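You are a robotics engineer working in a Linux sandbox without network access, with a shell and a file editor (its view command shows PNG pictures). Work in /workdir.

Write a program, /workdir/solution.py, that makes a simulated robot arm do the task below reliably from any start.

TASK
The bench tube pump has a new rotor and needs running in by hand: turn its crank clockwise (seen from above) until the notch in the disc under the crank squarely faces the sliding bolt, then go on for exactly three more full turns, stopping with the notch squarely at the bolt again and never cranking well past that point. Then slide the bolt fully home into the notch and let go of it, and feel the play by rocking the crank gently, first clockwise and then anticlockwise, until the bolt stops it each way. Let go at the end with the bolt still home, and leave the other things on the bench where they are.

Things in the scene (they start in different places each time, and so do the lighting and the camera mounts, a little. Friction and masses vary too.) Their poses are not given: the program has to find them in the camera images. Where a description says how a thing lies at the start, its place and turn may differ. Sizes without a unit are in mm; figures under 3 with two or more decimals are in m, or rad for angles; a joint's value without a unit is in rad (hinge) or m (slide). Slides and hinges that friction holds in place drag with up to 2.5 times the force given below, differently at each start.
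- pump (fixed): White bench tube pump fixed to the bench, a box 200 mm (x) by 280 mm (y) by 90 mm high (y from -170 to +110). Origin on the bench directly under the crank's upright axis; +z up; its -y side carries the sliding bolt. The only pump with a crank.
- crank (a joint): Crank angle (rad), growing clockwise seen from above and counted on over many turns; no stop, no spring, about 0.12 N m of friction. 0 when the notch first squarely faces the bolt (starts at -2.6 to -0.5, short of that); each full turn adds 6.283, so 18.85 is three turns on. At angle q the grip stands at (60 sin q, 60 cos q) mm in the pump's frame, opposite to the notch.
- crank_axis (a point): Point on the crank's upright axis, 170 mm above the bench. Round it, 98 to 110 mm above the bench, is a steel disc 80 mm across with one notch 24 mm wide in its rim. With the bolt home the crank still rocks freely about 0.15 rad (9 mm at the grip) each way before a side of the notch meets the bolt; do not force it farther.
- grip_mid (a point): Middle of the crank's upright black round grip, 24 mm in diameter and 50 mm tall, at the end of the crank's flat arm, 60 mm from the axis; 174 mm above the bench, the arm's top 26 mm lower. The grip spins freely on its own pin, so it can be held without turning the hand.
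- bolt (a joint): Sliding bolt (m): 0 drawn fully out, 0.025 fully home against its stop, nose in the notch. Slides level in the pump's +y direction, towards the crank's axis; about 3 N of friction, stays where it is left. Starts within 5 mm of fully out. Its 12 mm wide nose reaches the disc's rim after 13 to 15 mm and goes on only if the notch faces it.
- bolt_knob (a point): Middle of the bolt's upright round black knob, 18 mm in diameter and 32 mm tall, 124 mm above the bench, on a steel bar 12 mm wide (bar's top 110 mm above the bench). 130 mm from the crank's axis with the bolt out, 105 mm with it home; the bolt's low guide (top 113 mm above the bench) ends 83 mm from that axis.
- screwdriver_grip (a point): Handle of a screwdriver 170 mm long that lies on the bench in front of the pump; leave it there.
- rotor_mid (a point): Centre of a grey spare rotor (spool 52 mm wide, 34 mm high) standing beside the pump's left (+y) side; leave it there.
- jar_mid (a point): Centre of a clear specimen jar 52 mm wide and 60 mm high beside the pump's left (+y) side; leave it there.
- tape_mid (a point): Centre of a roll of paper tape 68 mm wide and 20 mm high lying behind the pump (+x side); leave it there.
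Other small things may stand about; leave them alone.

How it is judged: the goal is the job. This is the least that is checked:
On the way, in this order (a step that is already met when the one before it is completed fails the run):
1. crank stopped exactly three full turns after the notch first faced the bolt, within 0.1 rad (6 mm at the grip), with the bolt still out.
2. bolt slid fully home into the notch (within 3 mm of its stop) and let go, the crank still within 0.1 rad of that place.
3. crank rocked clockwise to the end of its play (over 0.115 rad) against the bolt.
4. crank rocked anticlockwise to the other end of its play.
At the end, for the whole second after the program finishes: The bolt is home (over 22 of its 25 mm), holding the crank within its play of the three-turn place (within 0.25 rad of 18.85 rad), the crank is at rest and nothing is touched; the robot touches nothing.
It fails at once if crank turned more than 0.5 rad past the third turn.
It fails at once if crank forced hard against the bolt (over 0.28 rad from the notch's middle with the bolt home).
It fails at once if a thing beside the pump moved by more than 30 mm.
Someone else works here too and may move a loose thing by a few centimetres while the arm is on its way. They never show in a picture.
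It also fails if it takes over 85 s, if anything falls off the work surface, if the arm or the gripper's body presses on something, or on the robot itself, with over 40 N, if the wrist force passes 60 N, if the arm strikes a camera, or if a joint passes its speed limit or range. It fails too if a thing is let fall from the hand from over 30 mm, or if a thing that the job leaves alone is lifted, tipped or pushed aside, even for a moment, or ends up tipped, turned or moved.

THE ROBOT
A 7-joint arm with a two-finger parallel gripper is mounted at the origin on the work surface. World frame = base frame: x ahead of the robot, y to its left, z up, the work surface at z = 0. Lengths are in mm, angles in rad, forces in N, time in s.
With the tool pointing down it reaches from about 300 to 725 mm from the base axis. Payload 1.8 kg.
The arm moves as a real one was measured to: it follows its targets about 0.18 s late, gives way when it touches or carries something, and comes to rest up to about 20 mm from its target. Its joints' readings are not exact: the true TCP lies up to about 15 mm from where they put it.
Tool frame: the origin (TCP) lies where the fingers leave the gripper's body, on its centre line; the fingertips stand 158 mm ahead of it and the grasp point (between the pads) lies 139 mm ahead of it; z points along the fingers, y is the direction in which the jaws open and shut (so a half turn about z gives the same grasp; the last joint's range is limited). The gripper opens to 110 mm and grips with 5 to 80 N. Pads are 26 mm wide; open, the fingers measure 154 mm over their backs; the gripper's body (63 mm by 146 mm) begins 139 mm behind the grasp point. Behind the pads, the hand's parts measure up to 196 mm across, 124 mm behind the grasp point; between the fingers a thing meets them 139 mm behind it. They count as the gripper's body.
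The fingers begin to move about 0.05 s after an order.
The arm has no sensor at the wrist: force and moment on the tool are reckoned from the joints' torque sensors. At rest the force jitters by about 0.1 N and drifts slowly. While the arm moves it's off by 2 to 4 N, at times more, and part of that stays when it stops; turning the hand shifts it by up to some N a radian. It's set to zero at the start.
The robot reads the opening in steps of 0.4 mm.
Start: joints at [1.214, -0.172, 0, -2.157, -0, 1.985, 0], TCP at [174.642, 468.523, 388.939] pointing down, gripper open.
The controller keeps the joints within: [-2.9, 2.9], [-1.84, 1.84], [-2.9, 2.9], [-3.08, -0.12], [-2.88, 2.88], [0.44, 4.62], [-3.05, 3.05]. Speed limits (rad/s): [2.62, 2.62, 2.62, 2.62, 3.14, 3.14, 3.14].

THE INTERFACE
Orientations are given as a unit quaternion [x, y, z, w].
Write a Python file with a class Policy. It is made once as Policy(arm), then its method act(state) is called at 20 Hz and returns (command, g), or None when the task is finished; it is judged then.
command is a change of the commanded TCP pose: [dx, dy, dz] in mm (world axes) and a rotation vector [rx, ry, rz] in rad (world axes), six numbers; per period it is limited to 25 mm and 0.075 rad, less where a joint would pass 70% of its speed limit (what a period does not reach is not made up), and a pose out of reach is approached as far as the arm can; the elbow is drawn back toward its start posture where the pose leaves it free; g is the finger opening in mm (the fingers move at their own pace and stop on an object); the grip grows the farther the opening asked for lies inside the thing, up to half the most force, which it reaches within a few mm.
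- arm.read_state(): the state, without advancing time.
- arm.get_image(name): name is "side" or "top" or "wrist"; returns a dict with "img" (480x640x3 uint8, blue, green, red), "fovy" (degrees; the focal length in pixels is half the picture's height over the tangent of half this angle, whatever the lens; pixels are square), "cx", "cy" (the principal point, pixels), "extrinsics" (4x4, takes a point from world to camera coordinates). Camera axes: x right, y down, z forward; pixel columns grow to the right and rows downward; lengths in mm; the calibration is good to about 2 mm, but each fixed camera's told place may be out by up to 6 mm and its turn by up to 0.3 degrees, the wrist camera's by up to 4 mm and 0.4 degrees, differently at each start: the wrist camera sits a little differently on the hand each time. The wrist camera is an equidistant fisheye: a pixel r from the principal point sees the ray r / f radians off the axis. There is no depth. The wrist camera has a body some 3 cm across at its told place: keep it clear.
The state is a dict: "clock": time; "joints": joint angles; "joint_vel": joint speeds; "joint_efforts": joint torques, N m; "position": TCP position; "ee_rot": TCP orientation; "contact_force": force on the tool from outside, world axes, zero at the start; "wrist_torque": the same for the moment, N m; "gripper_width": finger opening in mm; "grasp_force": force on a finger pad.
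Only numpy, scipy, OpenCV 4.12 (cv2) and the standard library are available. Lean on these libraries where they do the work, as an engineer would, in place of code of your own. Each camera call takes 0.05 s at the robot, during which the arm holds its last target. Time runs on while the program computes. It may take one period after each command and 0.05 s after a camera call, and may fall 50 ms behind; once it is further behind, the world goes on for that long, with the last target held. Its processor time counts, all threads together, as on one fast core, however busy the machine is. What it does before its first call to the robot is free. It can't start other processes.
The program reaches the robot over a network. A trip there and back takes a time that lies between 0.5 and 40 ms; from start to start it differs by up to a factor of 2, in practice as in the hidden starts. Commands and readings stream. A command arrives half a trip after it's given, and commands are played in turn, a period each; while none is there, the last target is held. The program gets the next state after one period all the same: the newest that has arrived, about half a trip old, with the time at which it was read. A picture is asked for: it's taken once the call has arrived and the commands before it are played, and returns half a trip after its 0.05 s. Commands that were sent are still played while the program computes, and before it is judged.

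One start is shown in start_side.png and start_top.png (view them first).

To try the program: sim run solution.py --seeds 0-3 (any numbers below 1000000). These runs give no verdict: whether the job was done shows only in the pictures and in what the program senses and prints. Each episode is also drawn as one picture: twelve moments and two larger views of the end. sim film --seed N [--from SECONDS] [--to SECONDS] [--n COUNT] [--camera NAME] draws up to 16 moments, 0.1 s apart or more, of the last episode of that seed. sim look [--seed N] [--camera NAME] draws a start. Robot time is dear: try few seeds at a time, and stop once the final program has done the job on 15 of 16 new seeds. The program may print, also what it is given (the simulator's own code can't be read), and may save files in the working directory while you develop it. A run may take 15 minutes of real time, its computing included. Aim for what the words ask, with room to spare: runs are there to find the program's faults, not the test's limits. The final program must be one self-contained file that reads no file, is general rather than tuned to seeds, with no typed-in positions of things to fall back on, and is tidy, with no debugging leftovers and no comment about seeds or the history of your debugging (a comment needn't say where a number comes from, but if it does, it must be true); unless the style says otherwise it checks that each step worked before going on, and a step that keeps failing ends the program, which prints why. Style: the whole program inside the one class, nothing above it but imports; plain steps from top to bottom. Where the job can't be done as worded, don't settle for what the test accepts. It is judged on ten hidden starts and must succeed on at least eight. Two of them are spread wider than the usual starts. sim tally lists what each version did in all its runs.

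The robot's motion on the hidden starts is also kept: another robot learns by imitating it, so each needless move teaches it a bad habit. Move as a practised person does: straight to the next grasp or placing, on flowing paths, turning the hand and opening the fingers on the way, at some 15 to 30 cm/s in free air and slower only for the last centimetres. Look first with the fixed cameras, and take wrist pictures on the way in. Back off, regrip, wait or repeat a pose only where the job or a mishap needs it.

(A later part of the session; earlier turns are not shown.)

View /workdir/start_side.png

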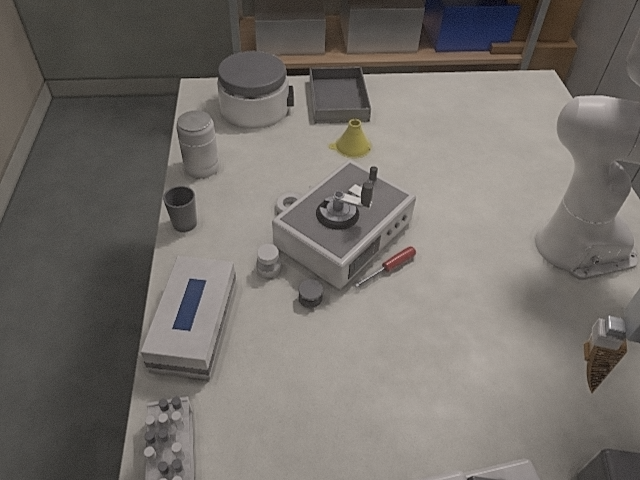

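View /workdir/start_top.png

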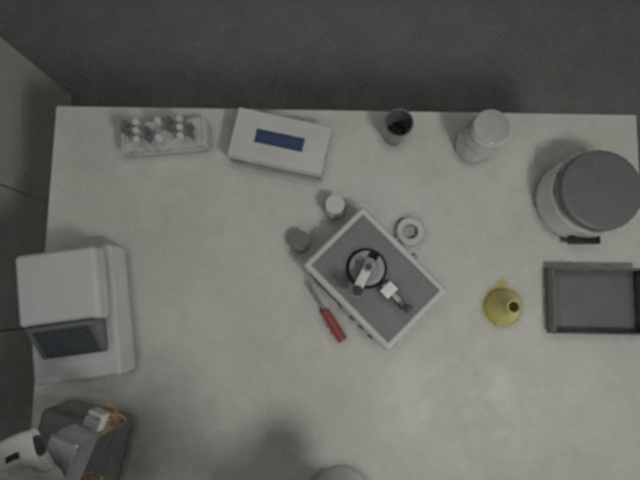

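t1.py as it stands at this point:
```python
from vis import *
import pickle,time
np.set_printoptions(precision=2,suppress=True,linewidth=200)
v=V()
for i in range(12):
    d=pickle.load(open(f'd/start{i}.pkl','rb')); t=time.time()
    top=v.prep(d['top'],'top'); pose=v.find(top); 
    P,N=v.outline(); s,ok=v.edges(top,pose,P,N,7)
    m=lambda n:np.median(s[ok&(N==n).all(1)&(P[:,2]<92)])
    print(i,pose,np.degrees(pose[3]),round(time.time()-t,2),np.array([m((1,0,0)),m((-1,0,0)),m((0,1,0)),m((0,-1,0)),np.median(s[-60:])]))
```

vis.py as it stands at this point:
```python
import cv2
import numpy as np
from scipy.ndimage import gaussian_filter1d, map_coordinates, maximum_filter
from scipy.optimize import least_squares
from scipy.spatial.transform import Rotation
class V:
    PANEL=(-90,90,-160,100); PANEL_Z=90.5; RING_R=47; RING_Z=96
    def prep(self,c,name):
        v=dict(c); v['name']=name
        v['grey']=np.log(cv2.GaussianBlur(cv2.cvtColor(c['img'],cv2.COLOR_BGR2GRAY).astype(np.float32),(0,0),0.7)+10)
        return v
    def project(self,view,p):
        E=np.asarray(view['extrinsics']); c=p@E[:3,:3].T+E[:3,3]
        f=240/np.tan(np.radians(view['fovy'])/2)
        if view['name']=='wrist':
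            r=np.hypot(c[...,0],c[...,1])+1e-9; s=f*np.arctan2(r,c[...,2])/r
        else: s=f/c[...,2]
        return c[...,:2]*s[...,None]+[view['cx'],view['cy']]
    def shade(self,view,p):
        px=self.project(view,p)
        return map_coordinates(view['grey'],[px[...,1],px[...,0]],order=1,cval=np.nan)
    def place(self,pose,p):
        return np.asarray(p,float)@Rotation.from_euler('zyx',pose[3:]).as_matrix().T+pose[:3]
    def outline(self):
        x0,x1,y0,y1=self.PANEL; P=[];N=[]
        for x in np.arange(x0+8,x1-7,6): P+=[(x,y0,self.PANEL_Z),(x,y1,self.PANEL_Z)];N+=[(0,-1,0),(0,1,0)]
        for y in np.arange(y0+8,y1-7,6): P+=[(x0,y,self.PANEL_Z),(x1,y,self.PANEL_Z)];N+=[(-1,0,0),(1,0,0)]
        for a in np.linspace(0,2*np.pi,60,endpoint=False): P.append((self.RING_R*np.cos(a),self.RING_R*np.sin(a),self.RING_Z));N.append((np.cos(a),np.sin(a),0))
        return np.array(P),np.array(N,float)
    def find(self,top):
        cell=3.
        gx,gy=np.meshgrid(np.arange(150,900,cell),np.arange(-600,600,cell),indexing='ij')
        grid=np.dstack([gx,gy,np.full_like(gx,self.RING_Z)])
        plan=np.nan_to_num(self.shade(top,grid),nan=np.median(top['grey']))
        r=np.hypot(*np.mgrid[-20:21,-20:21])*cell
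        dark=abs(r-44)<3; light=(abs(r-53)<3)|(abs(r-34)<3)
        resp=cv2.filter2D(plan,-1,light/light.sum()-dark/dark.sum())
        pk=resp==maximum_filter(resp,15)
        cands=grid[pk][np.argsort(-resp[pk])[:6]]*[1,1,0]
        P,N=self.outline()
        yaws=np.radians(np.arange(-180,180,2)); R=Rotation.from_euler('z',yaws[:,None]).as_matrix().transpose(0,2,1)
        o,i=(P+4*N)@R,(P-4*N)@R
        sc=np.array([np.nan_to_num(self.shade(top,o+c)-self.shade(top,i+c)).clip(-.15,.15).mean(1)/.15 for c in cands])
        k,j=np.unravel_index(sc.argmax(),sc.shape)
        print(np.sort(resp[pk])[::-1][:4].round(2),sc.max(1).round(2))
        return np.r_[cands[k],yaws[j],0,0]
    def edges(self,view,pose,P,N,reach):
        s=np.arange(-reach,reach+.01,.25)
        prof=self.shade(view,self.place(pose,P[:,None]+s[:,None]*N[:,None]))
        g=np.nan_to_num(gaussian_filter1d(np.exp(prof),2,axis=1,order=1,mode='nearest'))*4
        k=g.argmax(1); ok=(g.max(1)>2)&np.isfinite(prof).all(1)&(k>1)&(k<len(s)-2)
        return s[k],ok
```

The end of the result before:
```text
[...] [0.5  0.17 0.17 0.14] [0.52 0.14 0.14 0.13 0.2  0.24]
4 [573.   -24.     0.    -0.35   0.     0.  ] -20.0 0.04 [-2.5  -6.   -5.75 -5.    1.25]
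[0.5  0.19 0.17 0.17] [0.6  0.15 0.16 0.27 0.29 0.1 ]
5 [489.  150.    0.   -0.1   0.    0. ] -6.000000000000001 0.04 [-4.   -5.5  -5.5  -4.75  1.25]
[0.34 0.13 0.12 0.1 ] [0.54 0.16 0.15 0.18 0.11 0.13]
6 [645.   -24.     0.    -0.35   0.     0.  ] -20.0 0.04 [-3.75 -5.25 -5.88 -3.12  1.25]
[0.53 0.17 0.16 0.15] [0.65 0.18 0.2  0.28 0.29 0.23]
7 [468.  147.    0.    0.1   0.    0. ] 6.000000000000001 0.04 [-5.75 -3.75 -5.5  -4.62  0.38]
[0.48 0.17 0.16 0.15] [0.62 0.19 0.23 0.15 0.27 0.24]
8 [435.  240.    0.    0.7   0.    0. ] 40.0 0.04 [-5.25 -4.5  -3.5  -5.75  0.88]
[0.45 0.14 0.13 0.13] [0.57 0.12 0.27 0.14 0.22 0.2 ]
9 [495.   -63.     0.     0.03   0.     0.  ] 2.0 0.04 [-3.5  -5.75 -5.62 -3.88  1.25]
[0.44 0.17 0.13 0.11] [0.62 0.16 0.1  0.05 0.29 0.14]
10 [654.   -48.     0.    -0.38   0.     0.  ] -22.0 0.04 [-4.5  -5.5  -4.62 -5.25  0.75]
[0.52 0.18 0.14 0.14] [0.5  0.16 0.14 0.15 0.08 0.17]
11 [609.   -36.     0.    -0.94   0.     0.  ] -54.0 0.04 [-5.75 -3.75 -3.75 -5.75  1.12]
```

```bash
cd /workdir; sed -i 's/PANEL=(-90,90,-160,100)/PANEL=(-85,85,-155,95)/; s/RING_R=47/RING_R=48/' vis.py; python3 t1.py | tail -6
(cat vis.py; cat <<'E'
import pickle
class Policy(V):
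    def __init__(s,arm): s.arm=arm; s.gen=s.run(); s.log=[]; s.pics=[]
    def act(s,st):
        s.st=st
        return next(s.gen,None)
    def send(s,p,h,g):
        d=p-s.cmd; dh=h-s.h; s.cmd=p.copy(); s.h=h
        s.log.append((s.st,p.copy(),h))
        return np.r_[d,0,0,dh],g
    def move(s,p,h,T,g,pics=()):
        p0,h0=s.cmd.copy(),s.h; n=int(T*20)
        for i in range(1,n+1):
            u=i/n;u=u*u*(3-2*u)
            yield s.send(p0+(p-p0)*u,h0+(h-h0)*u,g)
            if i in pics: s.pic()
    def pic(s): s.pics.append((s.arm.read_state(),s.arm.get_image('wrist'),s.arm.read_state()))
    def run(s):
        s.cmd=np.array([174.642, 468.523, 388.939]); s.h=1.214
        top=s.prep(s.arm.get_image('top'),'top'); pose=s.find(top)
        h=pose[3]-np.pi/2
        P=lambda *p:s.place(pose,p)
        yield from s.move(P(0,60,400),h,3.5,60,(50,56,62,68))
        yield from s.move(s.cmd,h,1.2,60,(23,))
        for i in range(100):
            u=(i+1)/100;q=4*np.pi*u*u*(3-2*u)
            yield s.send(P(60*np.sin(q),60*np.cos(q),400),h,24)
        yield from s.move(s.cmd,h,1,24,(19,))
        yield from s.move(P(15,60,400),h,1.5,24)
        yield from s.move(P(-15,60,400),h,3,24)
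        yield from s.move(P(0,-130,400),h,1.5,50,(10,20))
        yield from s.move(s.cmd,h,1,50,(19,))
        pickle.dump((pose,s.log,s.pics),open(f'd/ex_{int(pose[0])}.pkl','wb'))
E
) > ex.py; sim run ex.py --seeds 0-1
cat > p.py <<'E'
import pickle,numpy as np,cv2
from scipy.spatial.transform import Rotation as R
np.set_printoptions(precision=1,suppress=True,linewidth=200)
pose,log,pics=pickle.load(open('d/ex_669.pkl','rb'))
for st,p,h in log[::4]:
    r=(R.from_quat(st['ee_rot'])*(R.from_euler('xz',[np.pi,h])).inv()).as_rotvec()
    print('%.2f'%st['clock'],p,st['position']-p,np.degrees(r),st['contact_force'],st['gripper_width'])
print(st['joints'])
ims=[x[1]['img'] for x in pics]+[pickle.load(open('d/ex_537.pkl','rb'))[2][5][1]['img']]
cv2.imwrite('d/w.png',np.vstack([np.hstack(ims[i:i+3]) for i in(0,3,6)]))
E
python3 p.py; python3 -c "import matplotlib"
```

View /workdir/d/w.png

```text
[0.45 0.14 0.13 0.13] [0.94 0.14 0.32 0.17 0.21 0.23]
9 [495.   -63.     0.     0.03   0.     0.  ] 2.0 0.04 [ 1.5  -1.   -0.75  1.    0.25]
[0.44 0.17 0.13 0.11] [0.99 0.16 0.13 0.06 0.27 0.18]
10 [654.   -48.     0.    -0.35   0.     0.  ] -20.0 0.04 [-0.25  0.75 -0.12 -0.62 -0.25]
[0.52 0.18 0.14 0.14] [0.96 0.16 0.15 0.18 0.08 0.18]
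11 [609.   -36.     0.    -0.94   0.     0.  ] -54.0 0.04 [-0.88  1.5   1.   -1.    0.12]
seed 0: ran (19.85 s)
  peaks (forces smoothed over 0.04 s; joint_speed as a share of its limit): {'wrist_N': 2.21, 'joint_speed': 0.45}
  printed:
    [0.49 0.16 0.14 0.12] [0.96 0.15 0.19 0.13 0.32 0.2 ]
seed 1: ran (19.97 s)
  peaks (forces smoothed over 0.04 s; joint_speed as a share of its limit): {'wrist_N': 2.09, 'joint_speed': 0.28}
  printed:
    [0.45 0.16 0.12 0.12] [0.94 0.18 0.25 0.13 0.23 0.22]
seed 0 drawn, picture: /workdir/pics/film_14_0.png
seed 1 drawn, picture: /workdir/pics/film_14_1.png
2 run
0.00 [175.  468.2 388.9] [-0.1  0.9 -4.6] [-0.5  0.2  0.1] [0. 0. 0.] 110.376
0.27 [182.2 461.9 389.1] [-7.3  7.2 -4.7] [-0.5  0.2  2.7] [-0.1 -0.1 -0.1] 78.24600000000001
0.47 [198.2 448.  389.4] [-19.7  19.8  -5.1] [-0.4  0.2  7.4] [-2.4 -0.3 -1.8] 60.102000000000004
0.67 [221.7 427.5 389.9] [-28.   33.   -7.1] [-0.5  0.5 11.3] [-0.6  0.5 -0.6] 60.102000000000004
0.87 [251.6 401.4 390.6] [-34.   42.6  -8.9] [-0.5  0.8 14.4] [ 0.8 -0.5 -0.4] 60.102000000000004
1.07 [286.7 370.7 391.3] [-39.5  48.5  -8.5] [-0.3  0.9 16.9] [ 2.  -0.9 -0.5] 60.102000000000004
1.27 [325.9 336.5 392.2] [-44.1  51.9  -7.8] [-0.2  0.8 19. ] [ 3.  -1.7  0.6] 60.102000000000004
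1.47 [368.  299.8 393.1] [-47.7  53.7  -7.6] [-0.   0.6 20.5] [ 4.4 -2.9 -0.5] 60.102000000000004
1.67 [411.8 261.5 394. ] [-52.5  52.2  -8.8] [ 0.1  0.7 21.4] [ 4.4 -2.4 -2. ] 60.102000000000004
1.87 [456.2 222.8 394.9] [-60.1  47.7  -8.5] [ 0.4  0.6 21.9] [ 4.8 -5.5 -2.2] 60.102000000000004
2.07 [500.1 184.5 395.9] [-63.4  45.4  -6.3] [ 0.6  0.1 21.8] [ 4.  -9.8 -2.4] 60.102000000000004
2.27 [542.2 147.8 396.8] [-62.2  43.1  -6.2] [ 0.1 -0.4 21.3] [  2.7 -10.9  -0.3] 60.102000000000004
2.47 [581.4 113.6 397.6] [-58.2  40.1  -7.1] [-0.4 -1.  20.1] [  3.6 -12.4  -0.8] 60.102000000000004
2.75 [616.5  82.9 398.4] [-39.5  23.6  -7.7] [-0.5 -1.  13.9] [  2.1 -16.    0.1] 60.102000000000004
2.95 [646.4  56.9 399. ] [-45.2  31.1  -8.9] [-0.6 -0.7 15.3] [  0.2 -13.5   0.6] 60.102000000000004
3.23 [669.9  36.3 399.5] [-33.8  20.5  -7.9] [-0.6 -0.7 11.6] [ -1.1 -15.4  -0.1] 60.102000000000004
3.52 [685.8  22.4 399.8] [-21.7  10.5  -7.3] [-0.7 -0.5  7. ] [ -3.2 -14.5  -0.4] 60.102000000000004
3.72 [693.1  16.1 400. ] [-15.9   6.   -8.3] [-0.9 -0.4  5.2] [ -3.5 -14.9  -2.1] 60.102000000000004
4.00 [693.4  15.8 400. ] [-3.6 -2.8 -8.4] [-1.1 -0.4  1.7] [ -5.3 -14.   -0.1] 60.102000000000004
4.20 [693.4  15.8 400. ] [-1.1 -1.9 -8.8] [-0.7 -0.4  1.2] [ -4.4 -13.5  -0.5] 60.102000000000004
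4.40 [693.4  15.8 400. ] [-0.4 -0.2 -8.5] [-0.1 -0.4  1. ] [ -4.6 -15.1  -2.4] 60.102000000000004
4.60 [693.4  15.8 400. ] [-0.   0.3 -8.8] [ 0.2 -0.4  1. ] [ -4.1 -15.4  -1.1] 60.102000000000004
4.80 [693.4  15.8 400. ] [ 0.3  0.2 -9.1] [ 0.3 -0.4  1. ] [ -4.5 -15.3  -1.2] 60.102000000000004
5.00 [693.4  15.8 400. ] [ 0.5  0.4 -9.3] [ 0.3 -0.4  1. ] [ -4.7 -15.3  -1.5] 60.102000000000004
5.28 [695.2  15.  400. ] [-1.   1.2 -9.5] [ 0.3 -0.4  1. ] [ -4.8 -15.7  -1. ] 58.59
5.48 [702.6  10.7 400. ] [-8.1  5.3 -9.1] [ 0.3 -0.4  1. ] [ -4.7 -15.5  -1.5] 24.948
5.68 [713.7   1.  400. ] [-16.7  12.4  -6.9] [ 0.3 -0.4  0.9] [ -5.  -15.8  -1.6] 24.192
5.88 [724.5 -16.3 400. ] [-19.4  22.2  -5.8] [ 0.3 -0.3  0.4] [ -3.5 -14.3  -0.9] 23.814
6.08 [729.  -41.2 400. ] [-12.7  32.9  -6.5] [ 0.2 -0.2 -0.5] [ -4.6 -12.4  -2.6] 23.814
6.28 [720.6 -69.7 400. ] [ 4.5 38.5 -8. ] [ 0.1 -0.2 -0.8] [ -3.7 -13.6  -1.6] 23.814
6.48 [696.1 -92.5 400. ] [29.7 31.3 -9.4] [-0.1 -0.3 -0.9] [ -3.9 -14.4   0.4] 23.814
6.68 [659.9 -98.3 400. ] [ 56.3   8.2 -10.7] [-0.2  0.4 -1. ] [ -3.6 -13.7  -1.4] 23.814
6.88 [625.2 -80.  400. ] [ 66.8 -25.5 -10.3] [-0.2  0.6 -1.3] [ -2.5 -14.7  -0.7] 23.814
7.08 [609.1 -42.  400. ] [ 48.1 -53.6  -6.3] [ 0.2  0.9 -0.5] [ -4.2 -15.6  -0.6] 23.814
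7.28 [622.3  -1.3 400. ] [  5.  -58.8  -3.3] [0.7 1.2 0.4] [ -4.1 -16.5  -0.7] 23.814
7.48 [660.3  20.4 400. ] [-40.7 -32.   -2.6] [0.7 1.3 0.7] [ -3.3 -14.6  -0.5] 23.814
7.68 [703.2  10.3 400. ] [-67.9  10.4  -2.4] [0.7 0.4 1. ] [ -5.8 -13.   -0.8] 23.814
7.88 [727.6 -26.3 400. ] [-52.1  47.6  -1.4] [ 0.6 -0.5  0.8] [ -4.8 -13.2   0.1] 23.814
8.08 [720.9 -69.1 400. ] [-8.9 61.7 -6. ] [ 0.2 -0.3 -0.4] [ -2.8 -12.2  -0.6] 23.814
8.28 [688.3 -95.8 400. ] [ 36.7  39.7 -13.3] [-0.2 -0.3 -0.7] [ -2.7 -14.3  -0.2] 23.814
8.48 [648.  -95.2 400. ] [ 64.9  -0.4 -13.5] [-0.3  0.4 -0.8] [ -1.9 -16.6  -0.8] 23.814
8.68 [618.4 -71.3 400. ] [ 65.  -33.6  -9.4] [-0.1  0.6 -1. ] [ -3.7 -15.5  -1.6] 23.814
8.88 [609.  -37.4 400. ] [ 37.9 -49.5  -4.3] [ 0.4  1.  -0. ] [ -4.4 -15.1  -1.3] 23.814
9.08 [618.2  -7.1 400. ] [  4.  -43.4  -2.7] [0.8 1.2 0.6] [ -6.1 -15.8  -0.4] 23.814
9.28 [637.8  12.2 400. ] [-20.2 -25.8  -3.7] [0.7 1.3 0.8] [ -4.  -14.8   0.9] 23.814
9.48 [659.3  20.2 400. ] [-36.  -10.6  -5. ] [0.6 1.  0.9] [ -3.6 -15.4  -2.2] 23.814
9.68 [676.9  20.5 400. ] [-33.7  -1.5  -4.9] [ 0.6 -0.   1. ] [ -4.7 -16.3  -0.7] 23.814
9.88 [688.3  17.8 400. ] [-23.3   2.3  -7.3] [ 0.7 -0.5  1. ] [ -4.6 -15.6   0. ] 23.814
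10.08 [693.2  15.9 400. ] [-12.6   3.8  -8.9] [ 0.6 -0.4  0.9] [ -4.4 -13.5  -0.7] 23.814
10.28 [693.4  15.8 400. ] [-3.9  2.1 -9.1] [ 0.6 -0.4  0.8] [ -3.3 -16.1  -1.1] 23.814
10.48 [693.4  15.8 400. ] [-1.   1.3 -8.8] [ 0.6 -0.4  0.7] [ -3.9 -14.3  -0.8] 23.814
10.68 [693.4  15.8 400. ] [-0.8  1.3 -8.1] [ 0.6 -0.4  0.7] [ -3.8 -14.7  -0.5] 23.814
10.88 [693.4  15.8 400. ] [-0.7  1.1 -7.9] [ 0.6 -0.4  0.7] [ -4.1 -14.4  -0. ] 23.814
11.08 [693.4  15.8 400. ] [-0.7  0.9 -7.9] [ 0.6 -0.4  0.7] [ -4.1 -14.5  -0.7] 23.814
11.37 [693.8  15.6 400. ] [-1.1  0.8 -7.9] [ 0.6 -0.4  0.6] [ -4.8 -14.6  -1. ] 23.814
11.57 [695.3  15.  400. ] [-2.6  1.3 -7.9] [ 0.6 -0.4  0.6] [ -4.6 -14.3  -1.2] 23.814
11.77 [697.6  14.  400. ] [-4.3  1.8 -7.6] [ 0.5 -0.4  0.6] [ -4.4 -14.6  -1. ] 23.814
11.97 [700.3  12.8 400. ] [-5.2  2.  -7.5] [ 0.5 -0.4  0.5] [ -3.  -14.4  -1.6] 23.814
12.17 [702.9  11.6 400. ] [-5.5  2.2 -7.6] [ 0.5 -0.4  0.4] [ -3.6 -14.8  -1.9] 23.814
12.37 [705.2  10.6 400. ] [-5.   2.2 -7.7] [ 0.4 -0.4  0.3] [ -5.  -13.6  -0.2] 23.814
12.57 [706.7   9.9 400. ] [-3.9  1.9 -7.7] [ 0.4 -0.4  0.2] [ -3.8 -13.8  -0.8] 23.814
12.77 [707.1   9.7 400. ] [-2.2  1.4 -7.8] [ 0.4 -0.4  0.2] [ -3.5 -13.2  -0.8] 23.814
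12.97 [706.6  10.  400. ] [-0.5  0.9 -7.9] [ 0.4 -0.4  0.2] [ -3.3 -14.4  -0.4] 23.814
13.17 [705.4  10.5 400. ] [ 0.8  0.4 -8. ] [ 0.4 -0.4  0.2] [ -3.2 -14.3  -0.4] 23.814
13.37 [703.8  11.2 400. ] [ 2.4 -0.3 -7.9] [ 0.4 -0.4  0.2] [ -3.3 -14.5  -0.4] 23.814
13.57 [701.8  12.1 400. ] [ 4.5 -1.2 -7.9] [ 0.4 -0.4  0.2] [ -3.5 -14.4  -0.4] 23.814
13.77 [699.4  13.1 400. ] [ 6.8 -2.2 -7.9] [ 0.4 -0.4  0.2] [ -3.2 -14.5  -0.6] 23.814
13.97 [696.8  14.3 400. ] [ 9.4 -2.5 -7.9] [ 0.4 -0.4  0.2] [ -4.5 -14.1   0.1] 23.814
14.17 [694.1  15.5 400. ] [12.  -2.4 -8.1] [ 0.4 -0.4  0.3] [ -4.2 -14.1   0.1] 23.814
14.37 [691.4  16.7 400. ] [13.9 -2.4 -9.3] [ 0.4 -0.2  0.4] [ -4.2 -14.5  -0.3] 23.814
14.57 [688.7  17.9 400. ] [14.  -2.5 -9.7] [0.4 0.1 0.5] [ -4.6 -15.9  -0.7] 23.814
14.77 [686.2  19.  400. ] [13.1 -2.5 -9.1] [0.3 0.3 0.6] [ -3.6 -14.7  -1.5] 23.814
14.97 [684.  20. 400.] [12.  -2.4 -8.6] [0.3 0.5 0.7] [ -3.4 -15.2  -1.2] 23.814
15.17 [682.1  20.8 400. ] [10.8 -2.3 -8.5] [0.3 0.7 0.8] [ -5.2 -15.8  -0.4] 23.814
15.37 [680.7  21.5 400. ] [ 9.6 -2.2 -8.4] [0.3 0.9 0.9] [ -4.  -16.   -0.9] 23.814
15.57 [679.9  21.8 400. ] [ 8.3 -1.9 -8.3] [0.3 1.1 0.9] [ -4.1 -16.5  -1.2] 23.814
15.77 [679.5  21.3 400. ] [ 7.2 -1.  -8.2] [0.3 1.2 1. ] [ -2.5 -15.2  -1.5] 23.814
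15.97 [675.    8.6 400. ] [10.9 11.8 -8.2] [0.3 1.2 1. ] [ -3.2 -14.3  -1.4] 45.738
16.17 [666.  -16.9 400. ] [18.3 32.8 -8.6] [0.1 1.2 0.6] [ -3.5 -13.3  -1.7] 49.896
16.45 [654.2 -50.1 400. ] [21.  34.1 -8.6] [-0.2  1.2 -0.6] [ -2.4 -15.3  -1.2] 49.896
16.65 [641.6 -85.8 400. ] [25.4 45.4 -7.7] [-0.4  1.2 -0.7] [ -4.2 -12.5  -1.3] 49.896
16.85 [ 629.9 -119.   400. ] [25.6 44.2 -7.9] [-0.6  1.3 -0.6] [ -4.3 -13.6   0.7] 49.896
17.13 [ 620.8 -144.5  400. ] [17.9 24.8 -7.2] [-0.7  1.5 -0.8] [ -4.6 -14.9   0.4] 49.896
17.33 [ 616.3 -157.2  400. ] [14.5 18.8 -7.4] [-0.8  1.5 -0.6] [ -3.8 -15.2  -1.3] 49.896
17.53 [ 616.1 -157.8  400. ] [ 7.7  0.7 -7.6] [-0.8  1.6 -0.7] [ -5.4 -17.2  -2.7] 49.896
17.73 [ 616.1 -157.8  400. ] [ 5.7 -3.7 -7.5] [-0.8  1.6 -0.7] [ -5.9 -14.8  -3.1] 49.896
17.93 [ 616.1 -157.8  400. ] [ 5.8 -3.1 -7.7] [-0.7  1.6 -0.7] [ -5.5 -14.5  -2.7] 49.896
18.13 [ 616.1 -157.8  400. ] [ 5.9 -2.4 -7.8] [-0.7  1.6 -0.6] [ -4.6 -14.4  -1.9] 49.896
18.33 [ 616.1 -157.8  400. ] [ 6.1 -1.7 -7.8] [-0.7  1.6 -0.5] [ -4.6 -15.6  -2.3] 49.896
[-0.2  0.3 -0.1 -1.6  0.   1.8  1.7]
Traceback (most recent call last):
  File "<string>", line 1, in <module>
    import matplotlib
ModuleNotFoundError: No module named 'matplotlib'
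```

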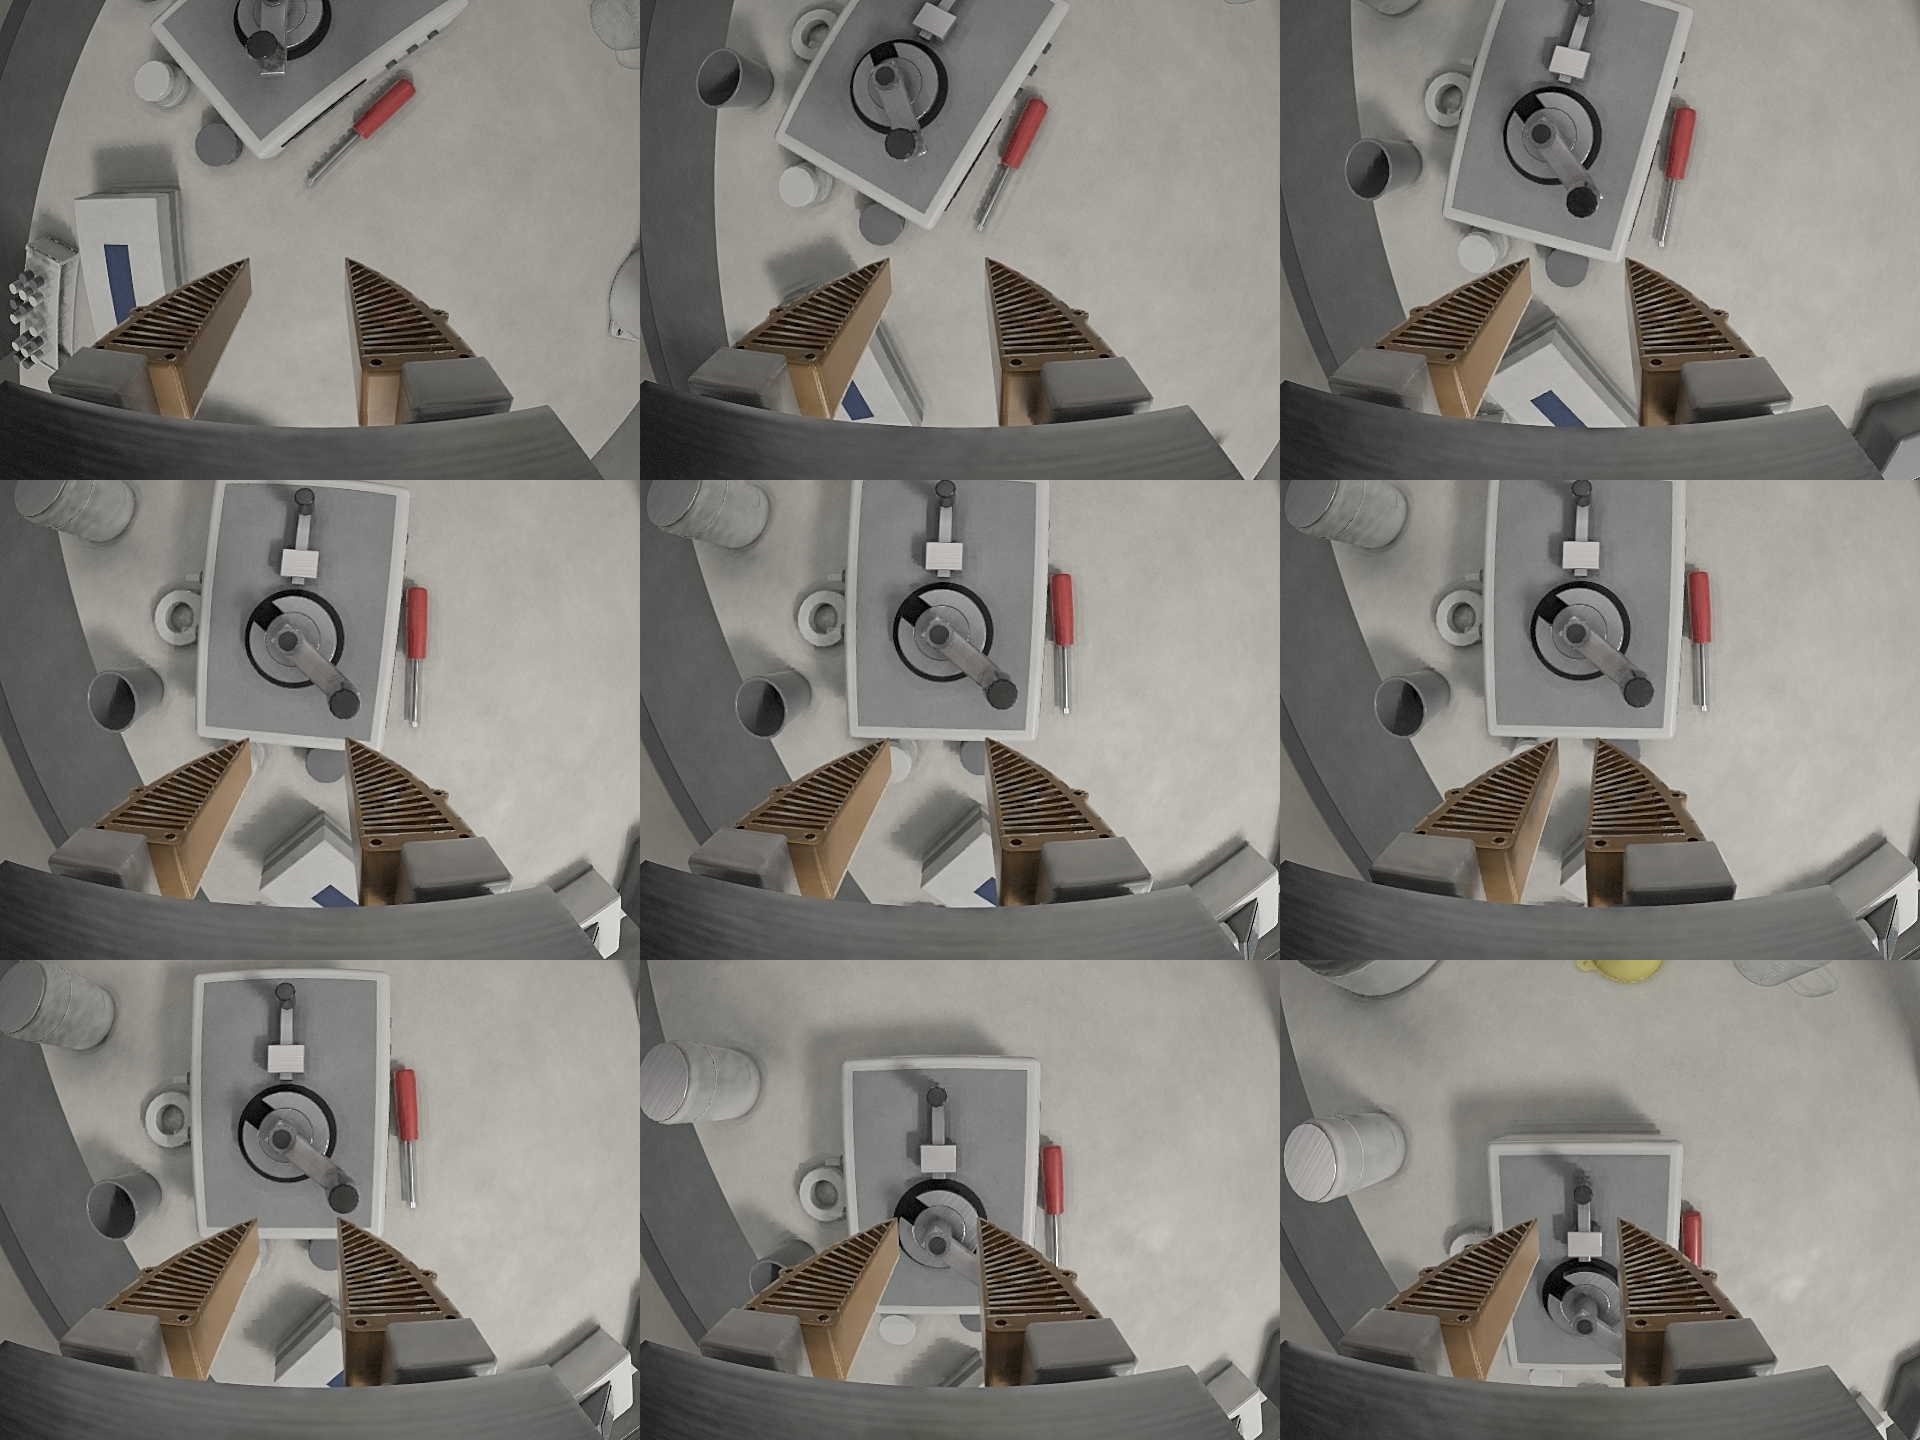

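```bash
cd /workdir; cat >> vis.py <<'E'
    def fit(self,view,pose,reaches,give):
        P,N=self.outline(); prior=pose.copy()
        for reach in reaches:
            s,ok=self.edges(view,pose,P,N,reach)
            seen=self.project(view,self.place(pose,P+s[:,None]*N))
            if view['name']=='wrist': ok&=seen[:,1]<255
            T=np.cross(N,[0,0,1])
            t=self.project(view,self.place(pose,P+s[:,None]*N+T))-seen
            n=t[:,::-1]*[1,-1]/np.linalg.norm(t,axis=1,keepdims=True)
            miss=lambda x:((self.project(view,self.place(x,P[ok]))-seen[ok])*n[ok]).sum(1)
            pose=least_squares(lambda x:np.r_[miss(x),(x-prior)/give],pose,loss='cauchy',f_scale=reach/4,x_scale=[1,1,1,.01,.01,.01],max_nfev=12).x
        m=miss(pose)
        return pose,(abs(m)<1).sum(),ok.sum(),np.median(abs(m))
E
cat > t2.py <<'E'
from vis import *
import pickle,time
np.set_printoptions(precision=2,suppress=True,linewidth=200)
v=V(); out=[]
for f in('669','537'):
    pose0,log,pics=pickle.load(open(f'd/ex_{f}.pkl','rb'))
    for k,(a,c,b) in enumerate(pics):
        t=time.time();w=v.prep(c,'wrist'); pose,n,m,e=v.fit(w,pose0,(20,8,3),np.array([50,50,30,.2,.02,.02]))
        P,N=v.outline(); s,ok=v.edges(w,pose,P,N,3)
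        print(k,v.place(pose,[0,60,180]),np.degrees(pose[3:]),n,m,round(e,2),np.median(s[-60:]),round(time.time()-t,3), a['clock'],b['clock'], (np.array(c['extrinsics'])@np.r_[b['position'],1])[:3])
        if k in(4,7):
            S=4;im=cv2.resize(c['img'],None,fx=S,fy=S,interpolation=cv2.INTER_CUBIC)
            A=np.linspace(0,6.283,24);circ=lambda x,y,z,r:np.c_[x+r*np.cos(A),y+r*np.sin(A),z+0*A]
            pts=v.place(pose,np.r_[P,circ(0,0,110,40),circ(0,-130,140,9),circ(0,0,199,60)])
            g=b['gripper_width']/2
            tips=b['position']+Rotation.from_quat(b['ee_rot']).apply([[x,y,158] for x in(-13,13) for y in(-g,g)])
            for p in v.project(w,np.r_[pts,tips]): cv2.circle(im,tuple(((p+.5)*S).astype(int).tolist()),2,(0,0,255),-1)
            out.append(im[0:1250,740:1700])
    print('top',v.place(pose0,[0,60,180]))
cv2.imwrite('d/w.png',np.hstack([out[0],out[2]]))
E
python3 t2.py
```

View /workdir/d/w.png

```text
0 [691.95   4.81 186.89] [-24.75  -2.82   0.48] 99 106 0.21 -0.5 0.025 2.5667 2.65 [-25.81  49.02  76.15]
1 [691.26   5.38 186.66] [-24.98  -3.37  -0.48] 145 149 0.16 -0.25 0.019 2.95 3.0333 [-27.18  54.33  76.71]
2 [694.55   6.25 186.91] [-25.02  -1.36  -1.46] 158 165 0.18 -0.5 0.019 3.3333 3.4167 [-26.8   57.21  77.72]
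3 [694.54   6.16 186.17] [-25.01  -1.38  -1.73] 174 176 0.21 -0.5 0.019 3.7167 3.8 [-24.35  59.54  78.47]
4 [694.26   5.87 185.94] [-25.09  -1.67  -1.66] 161 161 0.19 -0.5 0.019 5.05 5.1333 [-20.99  60.6   78.89]
5 [694.79   5.6  185.81] [-25.08  -1.55  -1.5 ] 161 161 0.22 -0.5 0.019 11.1333 11.2167 [-20.96  60.53  78.83]
6 [694.84   5.76 184.49] [-25.07  -1.44  -2.  ] 159 159 0.24 -0.5 0.019 16.2667 16.35 [-21.95  54.29  77.37]
7 [693.67   3.07 186.29] [-24.98  -1.59  -0.76] 98 98 0.2 -0.25 0.018 16.85 16.9333 [-21.97  50.5   76.54]
8 [695.87   1.5  186.22] [-24.95   0.03  -0.1 ] 44 44 0.03 -0.625 0.017 18.3833 18.4667 [-20.94  60.61  78.86]
top [693.4   15.81 180.  ]
0 [530.08  77.33 185.73] [18.5   0.06  1.37] 110 112 0.2 -0.25 0.024 2.575 2.675 [-17.64  50.56  75.81]
1 [529.63  76.46 185.31] [18.56 -0.72  1.06] 133 138 0.24 -0.25 0.021 2.975 3.0667 [-20.9   53.9   76.96]
2 [527.41  76.96 184.22] [18.71 -2.24  0.11] 149 152 0.33 -0.75 0.019 3.3667 3.4583 [-21.94  55.72  77.5 ]
3 [527.92  76.94 183.79] [18.74 -2.09 -0.26] 160 161 0.28 -0.75 0.02 3.7583 3.85 [-21.86  58.09  78.23]
4 [529.12  77.2  183.84] [18.72 -1.52 -0.58] 160 163 0.29 -0.75 0.02 5.1 5.2 [-20.94  60.59  78.85]
5 [529.05  76.77 183.88] [18.73 -1.5  -0.56] 156 161 0.27 -0.75 0.021 11.2 11.3 [-20.96  60.67  78.86]
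6 [528.43  76.37 182.72] [18.76 -1.85 -0.78] 161 162 0.37 -0.75 0.021 16.35 16.4417 [-19.7   54.9   77.51]
7 [522.67  99.9  184.54] [18.77  0.19 -0.69] 53 62 0.19 0.25 0.02 16.9417 17.0333 [-21.73  50.68  76.66]
8 [522.98  91.35 185.57] [18.88 -0.06 -0.03] 19 20 0.1 0.0 0.018 18.4833 18.575 [-20.94  60.58  78.85]
top [516.48  92.38 180.  ]
```

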